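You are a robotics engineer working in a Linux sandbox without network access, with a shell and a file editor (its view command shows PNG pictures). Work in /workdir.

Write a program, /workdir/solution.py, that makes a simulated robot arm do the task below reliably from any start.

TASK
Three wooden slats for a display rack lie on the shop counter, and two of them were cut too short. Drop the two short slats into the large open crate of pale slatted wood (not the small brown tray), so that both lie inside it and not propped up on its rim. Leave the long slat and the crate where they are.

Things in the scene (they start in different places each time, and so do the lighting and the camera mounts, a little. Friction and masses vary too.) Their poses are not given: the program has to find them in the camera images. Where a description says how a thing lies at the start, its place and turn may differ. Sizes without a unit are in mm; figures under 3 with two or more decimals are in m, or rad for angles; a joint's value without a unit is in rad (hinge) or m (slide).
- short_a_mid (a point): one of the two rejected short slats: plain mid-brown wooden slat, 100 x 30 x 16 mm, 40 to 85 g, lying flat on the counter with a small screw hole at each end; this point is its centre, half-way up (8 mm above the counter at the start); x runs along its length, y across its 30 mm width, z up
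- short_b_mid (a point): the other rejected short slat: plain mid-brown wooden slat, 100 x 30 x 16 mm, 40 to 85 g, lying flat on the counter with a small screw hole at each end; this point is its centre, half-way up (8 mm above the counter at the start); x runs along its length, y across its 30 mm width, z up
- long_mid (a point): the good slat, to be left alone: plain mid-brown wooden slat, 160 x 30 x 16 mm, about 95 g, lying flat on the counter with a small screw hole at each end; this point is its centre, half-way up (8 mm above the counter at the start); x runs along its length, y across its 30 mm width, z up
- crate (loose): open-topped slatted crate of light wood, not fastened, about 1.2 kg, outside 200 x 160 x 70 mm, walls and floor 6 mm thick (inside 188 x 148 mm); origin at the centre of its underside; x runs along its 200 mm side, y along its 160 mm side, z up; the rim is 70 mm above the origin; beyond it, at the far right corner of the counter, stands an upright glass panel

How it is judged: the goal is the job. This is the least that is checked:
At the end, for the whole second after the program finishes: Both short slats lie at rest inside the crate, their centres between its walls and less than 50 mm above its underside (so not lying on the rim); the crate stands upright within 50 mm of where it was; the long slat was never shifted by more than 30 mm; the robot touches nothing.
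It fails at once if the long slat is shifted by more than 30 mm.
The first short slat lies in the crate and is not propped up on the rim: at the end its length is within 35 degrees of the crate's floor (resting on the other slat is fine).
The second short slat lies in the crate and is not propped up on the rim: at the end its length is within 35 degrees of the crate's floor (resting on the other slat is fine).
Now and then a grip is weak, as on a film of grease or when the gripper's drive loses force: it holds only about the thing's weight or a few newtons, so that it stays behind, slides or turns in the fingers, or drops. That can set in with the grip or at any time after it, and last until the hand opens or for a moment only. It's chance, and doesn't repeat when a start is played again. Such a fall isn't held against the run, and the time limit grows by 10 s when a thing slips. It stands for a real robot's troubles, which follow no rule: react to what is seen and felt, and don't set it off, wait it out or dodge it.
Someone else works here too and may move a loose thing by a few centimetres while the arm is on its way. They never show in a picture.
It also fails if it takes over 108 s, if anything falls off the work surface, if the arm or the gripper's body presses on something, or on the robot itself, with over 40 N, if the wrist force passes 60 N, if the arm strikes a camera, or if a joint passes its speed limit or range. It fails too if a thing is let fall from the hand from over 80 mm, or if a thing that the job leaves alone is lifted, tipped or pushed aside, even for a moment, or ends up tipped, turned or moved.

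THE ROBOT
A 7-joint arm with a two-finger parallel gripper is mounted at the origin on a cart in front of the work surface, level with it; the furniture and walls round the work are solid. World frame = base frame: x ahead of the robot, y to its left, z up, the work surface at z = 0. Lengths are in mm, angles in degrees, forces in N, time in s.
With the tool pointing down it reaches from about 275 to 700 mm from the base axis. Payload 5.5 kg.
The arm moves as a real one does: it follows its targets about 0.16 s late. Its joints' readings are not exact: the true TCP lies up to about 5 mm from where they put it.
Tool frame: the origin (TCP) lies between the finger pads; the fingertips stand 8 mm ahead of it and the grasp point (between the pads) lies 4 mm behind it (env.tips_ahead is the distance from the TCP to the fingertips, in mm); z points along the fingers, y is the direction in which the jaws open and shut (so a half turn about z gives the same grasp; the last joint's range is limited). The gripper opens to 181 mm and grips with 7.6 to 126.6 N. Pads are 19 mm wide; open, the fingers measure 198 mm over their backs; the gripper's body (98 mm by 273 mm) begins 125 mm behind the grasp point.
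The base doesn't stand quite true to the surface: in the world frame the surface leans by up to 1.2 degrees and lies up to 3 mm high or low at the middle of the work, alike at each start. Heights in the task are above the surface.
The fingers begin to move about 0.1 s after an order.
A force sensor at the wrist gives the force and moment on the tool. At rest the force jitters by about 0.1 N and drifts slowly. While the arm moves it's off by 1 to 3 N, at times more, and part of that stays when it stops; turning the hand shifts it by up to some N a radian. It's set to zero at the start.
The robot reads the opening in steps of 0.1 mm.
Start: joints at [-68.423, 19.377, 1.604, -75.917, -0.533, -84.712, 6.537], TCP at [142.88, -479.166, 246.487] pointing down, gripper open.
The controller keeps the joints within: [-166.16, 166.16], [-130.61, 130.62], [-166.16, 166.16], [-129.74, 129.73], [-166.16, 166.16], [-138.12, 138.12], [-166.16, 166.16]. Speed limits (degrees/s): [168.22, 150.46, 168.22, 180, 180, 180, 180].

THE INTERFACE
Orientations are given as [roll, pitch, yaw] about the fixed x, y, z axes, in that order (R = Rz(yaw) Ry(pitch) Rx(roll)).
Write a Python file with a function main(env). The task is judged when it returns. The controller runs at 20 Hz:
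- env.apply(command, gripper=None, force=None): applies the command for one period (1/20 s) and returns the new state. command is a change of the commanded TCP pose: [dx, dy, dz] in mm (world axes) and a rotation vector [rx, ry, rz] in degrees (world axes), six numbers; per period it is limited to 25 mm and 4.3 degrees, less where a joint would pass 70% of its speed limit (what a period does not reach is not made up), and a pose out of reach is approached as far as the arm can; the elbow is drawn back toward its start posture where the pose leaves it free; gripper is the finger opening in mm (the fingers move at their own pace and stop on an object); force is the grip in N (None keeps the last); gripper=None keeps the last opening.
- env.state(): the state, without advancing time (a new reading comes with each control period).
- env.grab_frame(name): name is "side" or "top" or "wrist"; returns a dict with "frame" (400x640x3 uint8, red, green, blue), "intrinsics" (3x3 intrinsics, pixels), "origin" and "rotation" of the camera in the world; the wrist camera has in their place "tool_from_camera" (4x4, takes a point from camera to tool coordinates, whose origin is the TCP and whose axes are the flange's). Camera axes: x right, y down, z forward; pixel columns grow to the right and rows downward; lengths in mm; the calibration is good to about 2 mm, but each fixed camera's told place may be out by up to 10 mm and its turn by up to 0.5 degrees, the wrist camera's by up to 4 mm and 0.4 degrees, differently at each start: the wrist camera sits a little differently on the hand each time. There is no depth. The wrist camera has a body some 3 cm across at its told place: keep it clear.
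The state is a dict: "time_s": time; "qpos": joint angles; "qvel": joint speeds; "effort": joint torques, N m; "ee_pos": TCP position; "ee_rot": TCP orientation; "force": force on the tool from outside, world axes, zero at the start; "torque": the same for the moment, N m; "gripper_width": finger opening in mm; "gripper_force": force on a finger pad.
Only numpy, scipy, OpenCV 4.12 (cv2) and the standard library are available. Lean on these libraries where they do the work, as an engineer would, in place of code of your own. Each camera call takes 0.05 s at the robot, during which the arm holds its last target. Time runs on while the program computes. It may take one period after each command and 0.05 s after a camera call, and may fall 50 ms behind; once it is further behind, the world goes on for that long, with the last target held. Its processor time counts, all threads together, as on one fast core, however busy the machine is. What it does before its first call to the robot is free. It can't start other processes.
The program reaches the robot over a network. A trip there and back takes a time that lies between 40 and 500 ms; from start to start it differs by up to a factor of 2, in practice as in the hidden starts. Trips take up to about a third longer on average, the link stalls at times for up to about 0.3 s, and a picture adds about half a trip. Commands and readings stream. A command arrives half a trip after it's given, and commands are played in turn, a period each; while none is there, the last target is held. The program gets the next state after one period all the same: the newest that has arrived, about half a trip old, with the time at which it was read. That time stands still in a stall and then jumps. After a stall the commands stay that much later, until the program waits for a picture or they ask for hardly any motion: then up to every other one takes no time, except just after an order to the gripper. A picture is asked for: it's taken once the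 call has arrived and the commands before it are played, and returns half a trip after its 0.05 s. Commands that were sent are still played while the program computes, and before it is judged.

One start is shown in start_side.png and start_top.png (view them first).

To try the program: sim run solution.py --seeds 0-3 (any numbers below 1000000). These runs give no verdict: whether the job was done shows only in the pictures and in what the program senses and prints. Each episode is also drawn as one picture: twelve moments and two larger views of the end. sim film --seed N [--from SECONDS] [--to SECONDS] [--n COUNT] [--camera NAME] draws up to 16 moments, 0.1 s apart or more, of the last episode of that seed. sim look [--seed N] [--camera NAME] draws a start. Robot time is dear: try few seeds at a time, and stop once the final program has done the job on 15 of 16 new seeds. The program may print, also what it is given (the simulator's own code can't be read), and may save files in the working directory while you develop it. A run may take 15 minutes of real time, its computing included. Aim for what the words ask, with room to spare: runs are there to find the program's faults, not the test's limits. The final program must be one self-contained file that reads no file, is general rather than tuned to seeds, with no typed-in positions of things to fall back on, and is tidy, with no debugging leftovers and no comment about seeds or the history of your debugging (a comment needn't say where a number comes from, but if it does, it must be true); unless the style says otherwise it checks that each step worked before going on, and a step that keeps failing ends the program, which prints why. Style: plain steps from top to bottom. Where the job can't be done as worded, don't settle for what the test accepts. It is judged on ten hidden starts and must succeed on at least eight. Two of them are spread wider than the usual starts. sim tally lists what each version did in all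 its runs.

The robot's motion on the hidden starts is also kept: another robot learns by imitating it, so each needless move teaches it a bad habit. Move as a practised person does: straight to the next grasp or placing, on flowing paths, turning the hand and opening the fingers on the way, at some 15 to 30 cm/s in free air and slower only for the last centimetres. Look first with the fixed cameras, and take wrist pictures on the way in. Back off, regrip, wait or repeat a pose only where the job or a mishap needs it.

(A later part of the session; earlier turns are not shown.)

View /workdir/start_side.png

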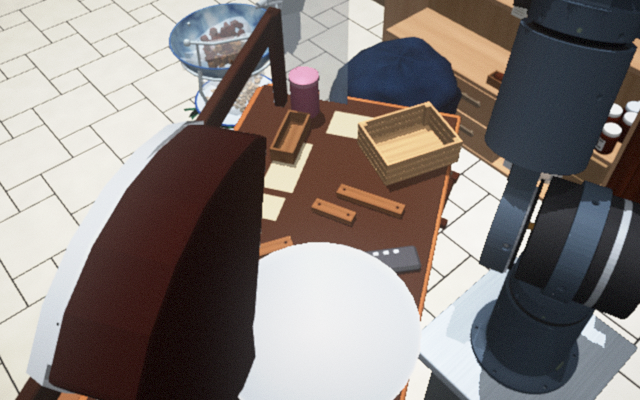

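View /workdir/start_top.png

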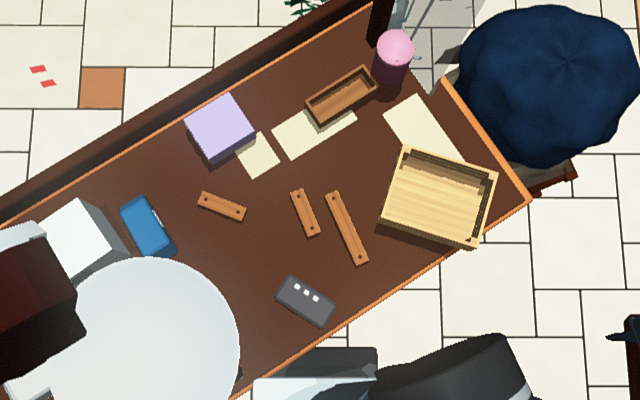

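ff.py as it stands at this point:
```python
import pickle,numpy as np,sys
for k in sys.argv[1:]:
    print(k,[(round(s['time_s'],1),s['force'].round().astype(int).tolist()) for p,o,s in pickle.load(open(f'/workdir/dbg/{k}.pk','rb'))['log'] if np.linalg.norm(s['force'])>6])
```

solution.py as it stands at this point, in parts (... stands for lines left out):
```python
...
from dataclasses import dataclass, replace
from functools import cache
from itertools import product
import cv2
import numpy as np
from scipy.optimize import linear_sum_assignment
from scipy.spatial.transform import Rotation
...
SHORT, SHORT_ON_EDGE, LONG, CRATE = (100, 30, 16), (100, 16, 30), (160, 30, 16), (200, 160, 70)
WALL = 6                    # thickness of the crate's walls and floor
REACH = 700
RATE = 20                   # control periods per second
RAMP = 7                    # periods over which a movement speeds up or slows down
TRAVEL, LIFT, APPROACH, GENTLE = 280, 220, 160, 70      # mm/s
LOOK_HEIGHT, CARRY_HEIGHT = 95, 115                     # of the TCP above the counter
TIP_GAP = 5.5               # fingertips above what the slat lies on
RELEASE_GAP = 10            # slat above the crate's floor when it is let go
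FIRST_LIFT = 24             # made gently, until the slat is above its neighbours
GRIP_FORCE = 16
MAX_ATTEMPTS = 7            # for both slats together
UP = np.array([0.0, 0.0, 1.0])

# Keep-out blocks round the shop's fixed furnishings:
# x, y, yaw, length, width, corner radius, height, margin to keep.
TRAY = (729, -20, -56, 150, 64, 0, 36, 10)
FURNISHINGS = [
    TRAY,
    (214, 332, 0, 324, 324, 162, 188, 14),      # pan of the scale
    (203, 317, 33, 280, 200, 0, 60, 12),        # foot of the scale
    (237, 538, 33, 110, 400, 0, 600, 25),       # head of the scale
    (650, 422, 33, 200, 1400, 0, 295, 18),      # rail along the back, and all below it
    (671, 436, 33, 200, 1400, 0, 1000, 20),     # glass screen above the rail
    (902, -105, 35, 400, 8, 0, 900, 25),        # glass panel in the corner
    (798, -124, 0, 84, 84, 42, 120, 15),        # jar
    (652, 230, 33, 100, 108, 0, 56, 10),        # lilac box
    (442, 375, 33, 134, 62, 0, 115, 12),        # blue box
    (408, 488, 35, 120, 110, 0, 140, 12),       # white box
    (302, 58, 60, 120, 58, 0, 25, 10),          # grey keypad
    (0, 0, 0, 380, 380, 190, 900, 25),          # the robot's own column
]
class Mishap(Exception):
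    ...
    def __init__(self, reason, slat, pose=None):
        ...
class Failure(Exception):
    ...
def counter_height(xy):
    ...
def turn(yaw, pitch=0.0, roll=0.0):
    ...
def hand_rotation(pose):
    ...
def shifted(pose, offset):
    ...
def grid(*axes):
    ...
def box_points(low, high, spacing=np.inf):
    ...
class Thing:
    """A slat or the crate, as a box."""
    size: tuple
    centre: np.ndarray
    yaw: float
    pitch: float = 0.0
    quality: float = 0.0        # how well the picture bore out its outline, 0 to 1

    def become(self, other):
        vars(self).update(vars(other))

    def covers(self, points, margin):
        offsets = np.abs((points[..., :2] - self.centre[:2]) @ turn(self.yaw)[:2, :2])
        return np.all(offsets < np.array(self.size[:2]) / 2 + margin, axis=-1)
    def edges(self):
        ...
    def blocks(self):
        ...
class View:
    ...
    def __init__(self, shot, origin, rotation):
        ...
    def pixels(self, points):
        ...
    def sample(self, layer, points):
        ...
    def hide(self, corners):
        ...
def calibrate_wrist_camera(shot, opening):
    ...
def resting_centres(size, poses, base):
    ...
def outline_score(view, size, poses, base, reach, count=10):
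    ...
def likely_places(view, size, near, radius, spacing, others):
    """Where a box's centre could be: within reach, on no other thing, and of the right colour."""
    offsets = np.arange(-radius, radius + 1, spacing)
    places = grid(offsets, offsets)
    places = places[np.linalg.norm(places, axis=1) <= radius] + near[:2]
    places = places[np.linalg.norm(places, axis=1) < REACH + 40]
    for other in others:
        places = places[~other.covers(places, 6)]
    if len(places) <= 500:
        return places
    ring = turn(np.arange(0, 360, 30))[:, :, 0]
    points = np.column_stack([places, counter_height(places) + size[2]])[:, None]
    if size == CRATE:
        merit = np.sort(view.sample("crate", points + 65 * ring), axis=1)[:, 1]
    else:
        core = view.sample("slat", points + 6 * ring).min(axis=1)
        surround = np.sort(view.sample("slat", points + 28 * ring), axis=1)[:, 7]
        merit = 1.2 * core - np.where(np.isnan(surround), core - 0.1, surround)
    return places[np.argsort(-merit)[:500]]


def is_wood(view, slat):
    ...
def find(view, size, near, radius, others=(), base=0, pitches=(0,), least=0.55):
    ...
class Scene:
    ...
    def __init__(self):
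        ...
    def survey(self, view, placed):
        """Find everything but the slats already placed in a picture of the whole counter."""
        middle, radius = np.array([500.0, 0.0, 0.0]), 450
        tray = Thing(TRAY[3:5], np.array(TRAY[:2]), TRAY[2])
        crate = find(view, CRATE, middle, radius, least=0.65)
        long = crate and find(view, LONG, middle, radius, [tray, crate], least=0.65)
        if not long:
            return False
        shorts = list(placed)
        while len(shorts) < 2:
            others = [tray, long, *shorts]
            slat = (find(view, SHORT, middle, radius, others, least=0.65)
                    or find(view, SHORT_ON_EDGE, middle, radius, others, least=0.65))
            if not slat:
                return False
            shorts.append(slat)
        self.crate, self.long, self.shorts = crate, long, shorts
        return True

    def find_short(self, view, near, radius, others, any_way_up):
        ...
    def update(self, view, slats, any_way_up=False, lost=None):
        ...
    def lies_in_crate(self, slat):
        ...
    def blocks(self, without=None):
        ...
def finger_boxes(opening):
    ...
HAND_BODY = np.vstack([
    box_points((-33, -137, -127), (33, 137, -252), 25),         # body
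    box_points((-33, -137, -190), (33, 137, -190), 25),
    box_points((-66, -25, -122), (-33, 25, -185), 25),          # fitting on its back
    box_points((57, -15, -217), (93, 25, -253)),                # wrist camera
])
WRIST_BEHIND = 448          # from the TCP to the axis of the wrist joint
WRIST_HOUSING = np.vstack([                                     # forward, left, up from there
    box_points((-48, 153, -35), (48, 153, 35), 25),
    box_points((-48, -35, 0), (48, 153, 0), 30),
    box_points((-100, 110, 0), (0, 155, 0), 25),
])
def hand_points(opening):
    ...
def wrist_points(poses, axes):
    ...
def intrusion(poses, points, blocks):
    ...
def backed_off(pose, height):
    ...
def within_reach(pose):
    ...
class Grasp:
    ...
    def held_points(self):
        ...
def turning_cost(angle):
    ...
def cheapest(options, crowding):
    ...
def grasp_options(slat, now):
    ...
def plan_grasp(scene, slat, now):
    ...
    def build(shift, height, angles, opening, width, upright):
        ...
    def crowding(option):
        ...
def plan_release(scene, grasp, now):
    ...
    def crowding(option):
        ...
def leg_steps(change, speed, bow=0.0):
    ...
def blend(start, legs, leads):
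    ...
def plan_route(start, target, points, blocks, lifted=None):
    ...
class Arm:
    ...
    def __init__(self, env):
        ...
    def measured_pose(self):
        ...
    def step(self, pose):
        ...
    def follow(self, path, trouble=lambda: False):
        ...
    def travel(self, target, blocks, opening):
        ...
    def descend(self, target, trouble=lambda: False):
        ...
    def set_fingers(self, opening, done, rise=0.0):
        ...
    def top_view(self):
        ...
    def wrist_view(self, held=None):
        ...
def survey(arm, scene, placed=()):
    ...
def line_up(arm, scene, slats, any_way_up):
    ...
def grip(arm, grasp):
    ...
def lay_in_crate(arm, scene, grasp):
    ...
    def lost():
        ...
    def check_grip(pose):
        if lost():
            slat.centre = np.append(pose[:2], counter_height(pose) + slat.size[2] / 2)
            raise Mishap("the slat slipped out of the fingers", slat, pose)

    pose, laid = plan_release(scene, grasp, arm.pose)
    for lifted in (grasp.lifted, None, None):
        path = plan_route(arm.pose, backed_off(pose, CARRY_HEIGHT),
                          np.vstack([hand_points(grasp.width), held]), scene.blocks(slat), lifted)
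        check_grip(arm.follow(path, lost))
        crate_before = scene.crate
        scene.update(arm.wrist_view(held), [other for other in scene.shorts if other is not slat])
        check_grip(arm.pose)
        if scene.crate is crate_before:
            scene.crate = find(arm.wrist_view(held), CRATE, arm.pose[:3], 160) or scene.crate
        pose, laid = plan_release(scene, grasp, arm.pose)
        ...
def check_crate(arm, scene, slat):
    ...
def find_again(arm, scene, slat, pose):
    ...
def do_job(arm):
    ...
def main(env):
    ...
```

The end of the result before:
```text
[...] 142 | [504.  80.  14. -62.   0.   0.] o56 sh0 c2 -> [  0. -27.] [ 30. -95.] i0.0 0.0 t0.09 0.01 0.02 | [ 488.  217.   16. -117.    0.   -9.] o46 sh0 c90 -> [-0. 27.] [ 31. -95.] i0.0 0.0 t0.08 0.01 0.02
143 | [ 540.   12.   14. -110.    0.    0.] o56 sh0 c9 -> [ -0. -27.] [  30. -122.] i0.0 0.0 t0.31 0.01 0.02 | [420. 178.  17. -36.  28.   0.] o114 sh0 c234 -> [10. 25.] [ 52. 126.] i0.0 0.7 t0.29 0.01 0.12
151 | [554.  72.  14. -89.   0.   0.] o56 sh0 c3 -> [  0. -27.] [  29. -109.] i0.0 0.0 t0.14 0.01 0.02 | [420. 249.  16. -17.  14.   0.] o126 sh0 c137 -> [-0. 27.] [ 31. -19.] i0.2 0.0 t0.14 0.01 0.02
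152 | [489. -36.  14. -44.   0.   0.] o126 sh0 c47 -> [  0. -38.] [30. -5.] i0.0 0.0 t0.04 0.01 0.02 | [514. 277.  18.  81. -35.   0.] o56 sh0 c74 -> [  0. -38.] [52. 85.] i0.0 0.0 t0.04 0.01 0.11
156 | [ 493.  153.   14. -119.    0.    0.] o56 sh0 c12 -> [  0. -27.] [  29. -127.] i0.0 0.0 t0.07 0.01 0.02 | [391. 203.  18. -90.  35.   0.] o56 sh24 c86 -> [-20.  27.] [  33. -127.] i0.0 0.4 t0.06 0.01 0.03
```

```bash
cd /workdir; python3 - <<'E'
s=open('solution.py').read()
def rep(a,b,n=1):
    global s
    assert s.count(a)==n,(a,s.count(a));s=s.replace(a,b)
rep("""# Keep-out blocks round the shop's fixed furnishings:
# x, y, yaw, length, width, corner radius, height, margin to keep.
""","""# The shop's fixed furniture: x, y, yaw, length, width; and for keep-out blocks also
# corner radius, height, margin to keep.
COUNTER = (403, 261, 33, 516, 1160)             # inside its slat-coloured trim
""")
rep('''    def become(self''','''    @classmethod
    def footprint(cls, block):
        return cls(block[3:5], np.array(block[:2]), block[2])

    def become(self''')
rep("""    for other in others:
        places = places[~other.covers(places, 6)]
""","""    places = places[Thing.footprint(COUNTER).covers(places, 0)]
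    for other in (Thing.footprint(TRAY), *others):
        places = places[~other.covers(places, 6)]
""")
rep("        tray = Thing(TRAY[3:5], np.array(TRAY[:2]), TRAY[2])\n","")
rep("[tray, crate], least=0.65","[crate], least=0.72")
rep("[tray, long, *shorts]","[long, *shorts]")
rep("find(view, SHORT, middle, radius, others, least=0.65)","find(view, SHORT, middle, radius, others, least=0.72)")
rep("find(view, SHORT_ON_EDGE, middle, radius, others, least=0.65)","find(view, SHORT_ON_EDGE, middle, radius, others, least=0.72)")
rep("""        crate_before = scene.crate
        scene.update(arm.wrist_view(held), [other for other in scene.shorts if other is not slat])
        check_grip(arm.pose)
        if scene.crate is crate_before:
            scene.crate = find(arm.wrist_view(held), CRATE, arm.pose[:3], 160) or scene.crate
""","""        view, expected = arm.wrist_view(held), scene.crate
        check_grip(arm.pose)
        scene.update(view, [other for other in scene.shorts if other is not slat])
        if scene.crate is expected:
            scene.crate = find(view, CRATE, expected.centre, 120)
        if not scene.crate:
            raise Failure("the crate is not seen below the hand")
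""")
open('solution.py','w').write(s)
E
cat solution.py hooks.py > dev.py; rm dbg/*; sim run dev.py --seeds 200-207 > r.txt; cat r.txt | cut -c1-230; python3 ff.py 0 1 2 3 4 5 6 7
```

```text
seed 200: ran (28.21 s, 1.77 s of it while the program computed)
  peaks (forces smoothed over 0.04 s; joint_speed as a share of its limit): {'wrist_N': 13.09, 'joint_speed': 0.33}
  printed:
    top (200, 160, 70) [ 498.4 -126.9   35.1] y-114 p0 q0.99 | (160, 30, 16) [594.5  63.1   3.8] y-113 p0 q0.98 | (100, 30, 16) [535.3 135.1   3.4] y-119 p0 q0.97 | (100, 30, 16) [500.4 277.1   1.5] y-104 p0 q0.97
    t4.9 look cmd [ 535.3  135.1   90.4 -118.8    0.     0. ] err [ 0.5 -2.1  1.9  0.  -0.1  0.2] w55.9 f0.0
        (100, 30, 16) [543.4 136.3   3.2] y-120 p0 q0.96 | (160, 30, 16) [602.5  64.6   3.7] y-112 p0 q0.94
    t9.0 look cmd [ 473.7 -116.1  115.2 -113.6    0.     0. ] err [ 1.5  1.6  1.7  0.2 -0.   0.1] w29.8 f16.0
        (200, 160, 70) [ 498.  -120.6   35. ] y-113 p0 q0.98
    t13.1 look cmd [ 502.   221.7   88.5 -103.8   35.    -9. ] err [-0.3 -0.7  1.1  0.1 -0.1  0.1] w46.0 f0.0
        (100, 30, 16) [507.9 286.3   1.2] y-104 p0 q0.94 | (160, 30, 16) [600.9  70.5   3.6] y-114 p0 q0.70
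    15.9 s: the slat slipped out of the fingers; looking again
    t16.9 look cmd [ 504.6  210.   108.5 -104.2   34.9   -9.4] err [ 0.  -1.1 -0.  -0.1 -0.1 -0. ] w55.9 f0.0
        (100, 30, 16) [496.1 284.6   1.4] y-99 p0 q0.94 | (160, 30, 16) [594.7  71.9   3.7] y-117 p0 q0.72
    t18.4 look cmd [482.3 194.9  89.  -98.7  35.    0. ] err [ 1.1  1.   2.   0.4 -0.1  0.2] w55.9 f0.0
        (100, 30, 16) [498.2 276.3   1.5] y-99 p0 q0.91 | (160, 30, 16) [594.7  62.3   3.8] y-114 p0 q0.76
    t23.4 look cmd [ 493.7 -198.8  115.2 -113.3   35.     0. ] err [ 0.4  1.1  1.8  0.2 -0.1  0.1] w29.7 f16.0
        (100, 30, 16) [481.  -94.6  13.8] y-113 p0 q0.92 | (200, 160, 70) [ 501.5 -120.2   35. ] y-114 p0 q0.97
    t26.6 look cmd [ 496.5 -198.4  115.1 -113.8   35.     0. ] err [-0.3  0.9 -0.4 -0.  -0.  -0.1] w40.0 f0.0
        (100, 30, 16) [480.9 -92.8  13.8] y-113 p0 q0.89 | (100, 30, 16) [ 536.9 -106.9   13.3] y-112 p0 q0.97 | (200, 160, 70) [ 500.6 -118.6   34.9] y-113 p0 q0.97
    Done: both short slats lie in the crate.
    dump 2
seed 201: ran (21.1 s, 0.85 s of it while the program computed)
  peaks (forces smoothed over 0.04 s; joint_speed as a share of its limit): {'wrist_N': 13.06, 'joint_speed': 0.32}
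  printed:
    top (200, 160, 70) [ 563.6 -111.4   34.1] y-103 p0 q0.99 | (160, 30, 16) [432.6  24.8   6.4] y-105 p0 q0.92 | (100, 30, 16) [425.3 235.4   3.1] y-115 p0 q0.92 | (100, 30, 16) [518.   98.1   4.2] y-110 p0 q0.92
    t4.4 look cmd [ 518.    98.1   91.2 -110.     0.     0. ] err [ 0.1 -2.   1.8  0.  -0.1  0.2] w55.9 f0.0
        (100, 30, 16) [518.7  86.5   4.4] y-111 p0 q0.91 | (200, 160, 70) [ 560.3 -130.2   34.4] y-103 p0 q0.94 | (160, 30, 16) [432.1  14.5   6.6] y-106 p0 q0.93
    t8.4 look cmd [ 534.  -124.1  114.6 -103.1    0.     0. ] err [1.  2.7 1.6 0.2 0.  0.1] w29.8 f16.0
        (200, 160, 70) [ 560.4 -118.6   34.2] y-103 p0 q0.97
    t12.3 look cmd [434.2 231.2  90.1 -25.1   7.    0. ] err [ 0.2 -0.7  0.6 -0.  -0.1 -0. ] w126.0 f0.0
        (100, 30, 16) [424.2 225.5   3.2] y-116 p0 q0.89
    t16.7 look cmd [ 596.9 -126.7  114.   -12.5    7.     0. ] err [ 0.   1.6  2.5  0.  -0.2  0. ] w99.7 f16.0
        (200, 160, 70) [ 558.5 -120.6   34.3] y-103 p0 q0.84
    t19.6 look cmd [ 594.9 -129.2  114.   -13.3    7.     0. ] err [-1.2  0.6 -1.7  0.   0.1  0. ] w109.9 f0.0
        (100, 30, 16) [ 586.5 -129.7   13.1] y-104 p0 q0.94 | (100, 30, 16) [ 533.5 -112.7   13.4] y-103 p0 q0.94 | (200, 160, 70) [ 558.1 -119.8   34.3] y-103 p0 q0.84
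    Done: both short slats lie in the crate.
    dump 0
seed 202: ran (22.22 s, 0.84 s of it while the program computed)
  peaks (forces smoothed over 0.04 s; joint_speed as a share of its limit): {'wrist_N': 6.37, 'joint_speed': 0.3}
  printed:
    top (200, 160, 70) [ 550.  -178.    35.3] y-121 p0 q0.99 | (160, 30, 16) [446.   55.1   5.8] y-76 p0 q0.96 | (100, 30, 16) [409.6 230.1   3.3] y-74 p0 q0.96 | (100, 30, 16) [538.5  44.9   4.8] y-109 p0 q0.96
    t4.5 look cmd [ 538.5   44.9   91.8 -108.7    0.     0. ] err [ 0.1 -1.4  1.7  0.  -0.1  0.2] w55.9 f0.0
        (100, 30, 16) [532.2  43.2   4.9] y-110 p0 q0.93 | (200, 160, 70) [ 540.9 -178.9   35.4] y-121 p0 q0.81 | (160, 30, 16) [440.   53.4   5.9] y-77 p0 q0.93
    t8.5 look cmd [ 517.8 -165.   115.5 -121.1    0.     0. ] err [ 0.2  0.5  1.4  0.1 -0.1  0.1] w29.8 f16.0
        (200, 160, 70) [ 536.9 -178.5   35.5] y-121 p0 q0.98
    t12.6 look cmd [420.9 190.2  90.3 -74.1  28.    0. ] err [-0.   0.5  0.9  0.1 -0.1  0.1] w55.9 f0.0
        (100, 30, 16) [401.5 235.    3.3] y-74 p0 q0.92 | (160, 30, 16) [438.2  61.    5.8] y-76 p0 q0.74
    t17.5 look cmd [ 537.6 -229.8  115.4 -121.    28.     0. ] err [0.3 1.6 1.8 0.2 0.  0. ] w29.7 f16.0
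        (100, 30, 16) [ 514.3 -163.5   14.5] y-121 p0 q0.96 | (200, 160, 70) [ 538.6 -178.1   35.4] y-122 p0 q0.98
    t20.6 look cmd [ 538.3 -229.4  115.4 -122.1   28.     0. ] err [-0.4  0.9 -0.6 -0.  -0.  -0.1] w40.0 f0.0
        (100, 30, 16) [ 560.5 -192.7   14.4] y-122 p0 q0.96 | (100, 30, 16) [ 514.4 -161.3   14.5] y-121 p0 q0.97 | (200, 160, 70) [ 539.  -174.3   35.4] y-121 p0 q0.97
    Done: both short slats lie in the crate.
    dump 1
seed 203: ran (32.17 s, 2.86 s of it while the program computed)
  peaks (forces smoothed over 0.04 s; joint_speed as a share of its limit): {'wrist_N': 4.31, 'joint_speed': 0.33}; upsets: ['short_a was moved 23 mm at 4.2 s']
  printed:
    top (200, 160, 70) [ 557.1 -187.9   35.4] y-137 p0 q0.99 | (160, 30, 16) [443.1 -26.9   7.1] y-126 p0 q0.96 | (100, 30, 16) [368.  228.8   3.9] y-99 p0 q0.96 | (100, 30, 16) [545.2  67.5   4.3] y-118 p0 q0.96
    t5.1 look cmd [ 545.2   67.5   91.3 -118.4    0.     0. ] err [ 0.2 -1.4  1.8  0.  -0.   0.2] w55.9 f0.0
        (160, 30, 16) [445.6 -44.5   7.4] y-127 p0 q0.84
    5.1 s: the slat is not where it was; looking again
    top (200, 160, 70) [ 557.1 -187.9   35.4] y-137 p0 q0.99 | (160, 30, 16) [442.7 -26.9   7.1] y-126 p0 q0.96 | (100, 30, 16) [368.  228.7   3.9] y-98 p0 q0.96 | (100, 30, 16) [534.3  87.5   4.1] y-118 p0 q0.96
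    t12.7 look cmd [ 534.3   87.5   91.1 -118.     0.     0. ] err [ 0.5 -1.   1.8  0.1 -0.   0.2] w55.9 f0.0
        (100, 30, 16) [537.6  69.3   4.4] y-120 p0 q0.87 | (160, 30, 16) [445.1 -42.8   7.4] y-127 p0 q0.78
    t17.3 look cmd [ 538.8 -168.1  115.3 -137.2    0.     0. ] err [ 0.3  1.   0.9  0.   0.1 -0. ] w29.8 f16.0
        (200, 160, 70) [ 555.  -203.1   35.7] y-138 p0 q0.98 | (160, 30, 16) [444.1 -41.3   7.4] y-127 p0 q0.90
    t21.8 look cmd [369.6 137.6  91.5 -98.4  35.   -9. ] err [ 1.5 -0.8  1.2  0.2 -0.1  0.3] w46.0 f0.0
        (100, 30, 16) [366.5 217.5   4.1] y-98 p0 q0.90
    t27.1 look cmd [ 519.4 -272.   116.1 -137.7   35.     0. ] err [1.1 1.  1.3 0.1 0.1 0. ] w30.7 f14.8
        (100, 30, 16) [ 549.1 -174.5   14.3] y-139 p0 q0.86 | (200, 160, 70) [ 557.3 -207.    35.7] y-139 p0 q0.97 | (160, 30, 16) [447.2 -44.3   7.4] y-127 p0 q0.81
    t30.4 look cmd [ 520.7 -275.4  116.1 -138.5   35.     0. ] err [-1.5 -0.7 -0.7 -0.2 -0.2 -0.1] w40.0 f0.0
        (100, 30, 16) [ 586.7 -225.5   19.5] y-146 p-6 q0.94 | (100, 30, 16) [ 546.9 -172.2   14.3] y-139 p0 q0.83 | (200, 160, 70) [ 553.8 -205.5   35.7] y-138 p0 q0.97 | (160, 30, 16) [443.6 -42.    7.4] y-127 p0 q0.80
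    Done: both short slats lie in the crate.
    dump 3
seed 204: ran (21.52 s, 0.85 s of it while the program computed)
  peaks (forces smoothed over 0.04 s; joint_speed as a share of its limit): {'wrist_N': 7.92, 'joint_speed': 0.34}
  printed:
    top (200, 160, 70) [ 520.8 -228.5   36.5] y-123 p0 q0.98 | (160, 30, 16) [369.6 219.6   4. ] y-142 p0 q0.97 | (100, 30, 16) [568.5 129.1   3. ] y-130 p0 q0.97 | (100, 30, 16) [478.  142.    3.9] y-127 p0 q0.96
    t4.5 look cmd [ 478.   142.    90.9 -127.1    0.     0. ] err [-0.6 -2.2  1.3  0.  -0.1  0.1] w55.9 f0.0
        (100, 30, 16) [473. 143.   4.] y-128 p0 q0.94
    t8.8 look cmd [ 498.  -214.   116.5 -122.6    0.     0. ] err [0.7 1.8 1.7 0.1 0.  0.1] w29.8 f16.0
        (200, 160, 70) [ 510.4 -222.5   36.5] y-122 p0 q0.98
    t12.8 look cmd [ 568.5  129.1   90.  -130.     0.     0. ] err [-0.4 -2.1  1.1 -0.1 -0.   0. ] w55.9 f0.0
        (100, 30, 16) [560.6 132.8   3.1] y-130 p0 q0.95
    t17.1 look cmd [ 533.3 -236.8  116.5 -122.     0.     0. ] err [0.8 1.8 1.7 0.1 0.  0.1] w29.8 f16.0
        (100, 30, 16) [ 489.5 -209.2   15.6] y-122 p0 q0.95 | (200, 160, 70) [ 510.4 -222.5   36.5] y-122 p0 q0.97
    t20.0 look cmd [ 533.3 -236.9  116.5 -122.2    0.     0. ] err [-1.1  0.4 -1.6 -0.  -0.1 -0.2] w40.0 f0.0
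        (100, 30, 16) [ 533.8 -238.9   15.5] y-122 p0 q0.97 | (100, 30, 16) [ 490.  -208.8   15.5] y-124 p0 q0.87 | (200, 160, 70) [ 508.5 -223.7   36.6] y-121 p0 q0.97
    Done: both short slats lie in the crate.
    dump 4
seed 205: ran (22.92 s, 1.05 s of it while the program computed)
  peaks (forces smoothed over 0.04 s; joint_speed as a share of its limit): {'wrist_N': 15.82, 'joint_speed': 0.38}; upsets: ['short_a was moved 21 mm at 3.7 s']
  printed:
    top (200, 160, 70) [ 512.9 -166.4   35.6] y-131 p0 q0.96 | (160, 30, 16) [565.6  86.5   3.8] y-91 p0 q0.95 | (100, 30, 16) [438.6  28.3   6.3] y-131 p0 q0.96 | (100, 30, 16) [471.4 172.6   3.5] y-127 p0 q0.95
    t4.2 look cmd [ 438.6   28.3   93.3 -131.3    0.     0. ] err [-1.2 -1.3  0.9  0.  -0.1 -0. ] w55.9 f0.0
        (100, 30, 16) [439.   23.8   6.4] y-133 p0 q0.90
    t7.9 look cmd [ 492.6 -148.7  115.5 -131.1    0.     0. ] err [0.5 2.5 1.7 0.  0.2 0. ] w29.8 f16.0
        (200, 160, 70) [ 509.1 -167.2   35.6] y-131 p0 q0.96
    t12.0 look cmd [471.4 172.6  90.5 -36.7   0.    0. ] err [-0.6 -0.8  0.5 -0.1 -0.1 -0. ] w126.0 f0.0
        (100, 30, 16) [468.2 146.9   4. ] y-127 p0 q0.90 | (160, 30, 16) [564.6  81.5   3.9] y-91 p0 q0.91
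    t14.3 look cmd [ 468.2  146.9   91.  -126.7    0.     0. ] err [ 0.8 -0.8  0.3  0.1 -0.1  0.1] w55.9 f0.0
        (100, 30, 16) [466.2 146.8   4. ] y-128 p0 q0.68 | (160, 30, 16) [561.1  81.7   3.9] y-92 p0 q0.81
    t18.5 look cmd [ 522.6 -192.8  115.7 -131.3    7.     0. ] err [0.4 1.5 2.  0.1 0.  0.1] w29.8 f16.0
        (100, 30, 16) [ 486.  -145.5   14.6] y-131 p0 q0.94 | (200, 160, 70) [ 503.8 -163.7   35.6] y-131 p0 q0.93
    t21.3 look cmd [ 517.3 -189.3  115.7 -131.2    7.     0. ] err [-0.9  0.3 -1.1 -0.  -0.1 -0.1] w40.0 f0.0
        (100, 30, 16) [ 485.3 -144.7   14.6] y-132 p0 q0.84 | (100, 30, 16) [ 523.1 -178.4   14.6] y-131 p0 q0.96 | (200, 160, 70) [ 503.4 -163.4   35.6] y-132 p0 q0.97
    Done: both short slats lie in the crate.
    dump 5
seed 206: ran (22.6 s, 0.91 s of it while the program computed)
  peaks (forces smoothed over 0.04 s; joint_speed as a share of its limit): {'wrist_N': 22.07, 'joint_speed': 0.33}; upsets: ['short_a was moved 22 mm at 4.1 s']
  printed:
    top (200, 160, 70) [ 501.8 -185.7   36. ] y-104 p0 q0.98 | (160, 30, 16) [520.1 248.9   1.7] y-91 p0 q0.96 | (100, 30, 16) [501.4  68.9   4.9] y-131 p0 q0.94 | (100, 30, 16) [570.5 -19.    5.5] y-77 p0 q0.94
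    t4.8 look cmd [570.5 -19.   92.5 -77.4   0.    0. ] err [ 0.2 -1.3  1.7  0.  -0.2  0.1] w55.9 f0.0
        (100, 30, 16) [574.6 -21.1   5.4] y-78 p0 q0.91 | (200, 160, 70) [ 505.6 -188.4   36. ] y-105 p0 q0.96
    t9.0 look cmd [ 531.7 -195.2  115.8 -104.7    0.     0. ] err [ 0.  -0.3  1.2 -0.  -0.1  0.1] w29.8 f16.0
        (200, 160, 70) [ 501.2 -188.    36.1] y-105 p0 q0.95
    t13.1 look cmd [ 501.4   68.9   91.9 -131.4    0.     0. ] err [ 1.2 -1.9  2.3 -0.1  0.1  0.1] w55.9 f0.0
        (100, 30, 16) [495.2  88.9   4.6] y-132 p0 q0.86 | (100, 30, 16) [ 524.9 -193.6   14.9] y-105 p0 q0.61 | (200, 160, 70) [ 498.  -185.7   36.1] y-106 p0 q0.72
    t17.6 look cmd [ 472.1 -178.2  116.3 -106.     0.     0. ] err [ 0.4  0.6  1.2 -0.  -0.   0.1] w29.8 f16.0
        (100, 30, 16) [ 526.8 -190.4   14.8] y-102 p0 q0.84 | (200, 160, 70) [ 501.5 -184.5   36. ] y-103 p0 q0.95
    t20.9 look cmd [ 475.2 -178.2  116.2 -103.4    0.     0. ] err [-1.   0.6 -1.3  0.  -0.  -0.2] w40.0 f0.0
        (100, 30, 16) [ 477.6 -178.5   15.2] y-102 p0 q0.94 | (100, 30, 16) [ 528.5 -190.9   14.8] y-103 p0 q0.84 | (200, 160, 70) [ 503.2 -185.3   36. ] y-104 p0 q0.95
    Done: both short slats lie in the crate.
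    dump 6
seed 207: ran (22.69 s, 1.22 s of it while the program computed)
  peaks (forces smoothed over 0.04 s; joint_speed as a share of its limit): {'wrist_N': 9.23, 'joint_speed': 0.29}; upsets: ['short_a was moved 16 mm at 3.9 s']
  printed:
    top (200, 160, 70) [ 528.  -233.9   36.5] y-127 p0 q0.99 | (160, 30, 16) [405.9   6.4   7. ] y-124 p0 q0.97 | (100, 30, 16) [599.9  79.3   3.5] y-109 p0 q0.98 | (100, 30, 16) [375.1 206.1   4.1] y-102 p0 q0.97
    t4.7 look cmd [ 599.9   79.3   90.5 -109.3    0.     0. ] err [0.  0.9 1.9 0.2 0.1 0.1] w55.9 f0.0
        (100, 30, 16) [607.5  79.3   3.4] y-111 p0 q0.96 | (100, 30, 16) [403.1 211.3   3.7] y-104 p0 q0.68 | (160, 30, 16) [414.   10.8   6.9] y-125 p0 q0.84
    t8.9 look cmd [ 500.2 -225.8  116.5 -127.2    7.     0. ] err [ 0.1 -0.2  1.4 -0.  -0.1  0.1] w29.8 f16.0
        (200, 160, 70) [ 527.6 -233.9   36.5] y-129 p0 q0.98
    t13.4 look cmd [422.3 206.4  90.7 -14.2  14.    0. ] err [ 1.  -2.6  0.9 -0.2 -0.3 -0.1] w126.0 f0.0
        (100, 30, 16) [399.4 203.8   3.9] y-104 p0 q0.84 | (160, 30, 16) [411.1   3.7   7. ] y-125 p0 q0.83
    t18.3 look cmd [ 548.6 -271.8  116.7  -61.    14.     0. ] err [ 0.8  1.9  2.3  0.3 -0.1  0.1] w99.7 f16.0
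        (200, 160, 70) [ 524.  -227.4   36.4] y-128 p0 q0.73
    t21.1 look cmd [ 545.5 -265.   116.7  -60.3   14.     0. ] err [-0.6  0.2 -0.3  0.  -0.  -0. ] w109.9 f0.0
        (100, 30, 16) [ 497.5 -212.5   15.5] y-131 p0 q0.73 | (100, 30, 16) [ 530.1 -242.9   15.6] y-148 p0 q0.89 | (200, 160, 70) [ 523.2 -227.    36.4] y-127 p0 q0.73
    Done: both short slats lie in the crate.
    dump 7
seed 200 drawn, picture: /workdir/pics/film_31_200.png
seed 201 drawn, picture: /workdir/pics/film_31_201.png
seed 202 drawn, picture: /workdir/pics/film_31_202.png
seed 203 drawn, picture: /workdir/pics/film_31_203.png
seed 204 drawn, picture: /workdir/pics/film_31_204.png
seed 205 drawn, picture: /workdir/pics/film_31_205.png
seed 206 drawn, picture: /workdir/pics/film_31_206.png
seed 207 drawn, picture: /workdir/pics/film_31_207.png
8 run
0 [(6.3, [4, 3, 14]), (6.4, [3, 2, 10]), (10.7, [6, -3, 3]), (14.0, [2, 1, 6]), (14.1, [2, 2, 10])]
1 []
2 [(6.8, [2, 1, 8]), (6.8, [2, 1, 7]), (20.7, [0, 3, 8]), (20.7, [1, 4, 10]), (20.8, [2, 3, 11]), (20.8, [3, 2, 12]), (20.9, [3, 1, 13]), (20.9, [3, 1, 13]), (21.0, [3, 1, 13])]
3 []
4 [(6.3, [3, 1, 10])]
5 [(6.0, [2, 0, 7]), (6.1, [2, 0, 7]), (16.1, [-2, -1, 6]), (16.2, [-2, -2, 8]), (16.2, [-2, -2, 10]), (16.3, [-3, -3, 12]), (16.3, [-4, -3, 13]), (16.3, [-3, -3, 14]), (16.4, [-4, -4, 16])]
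6 [(15.1, [-2, 1, 7]), (15.2, [-2, 0, 10]), (15.2, [-3, 1, 12]), (15.2, [-4, 0, 14]), (15.3, [-3, 0, 14]), (15.3, [-3, 0, 16]), (15.4, [-4, 0, 18]), (15.4, [-4, 0, 19]), (15.5, [-5, 0, 20]), (15.5, [-5, -1, 22]), (15.6, [-1, -1, 20])]
7 [(11.3, [17, -13, -18])]
```

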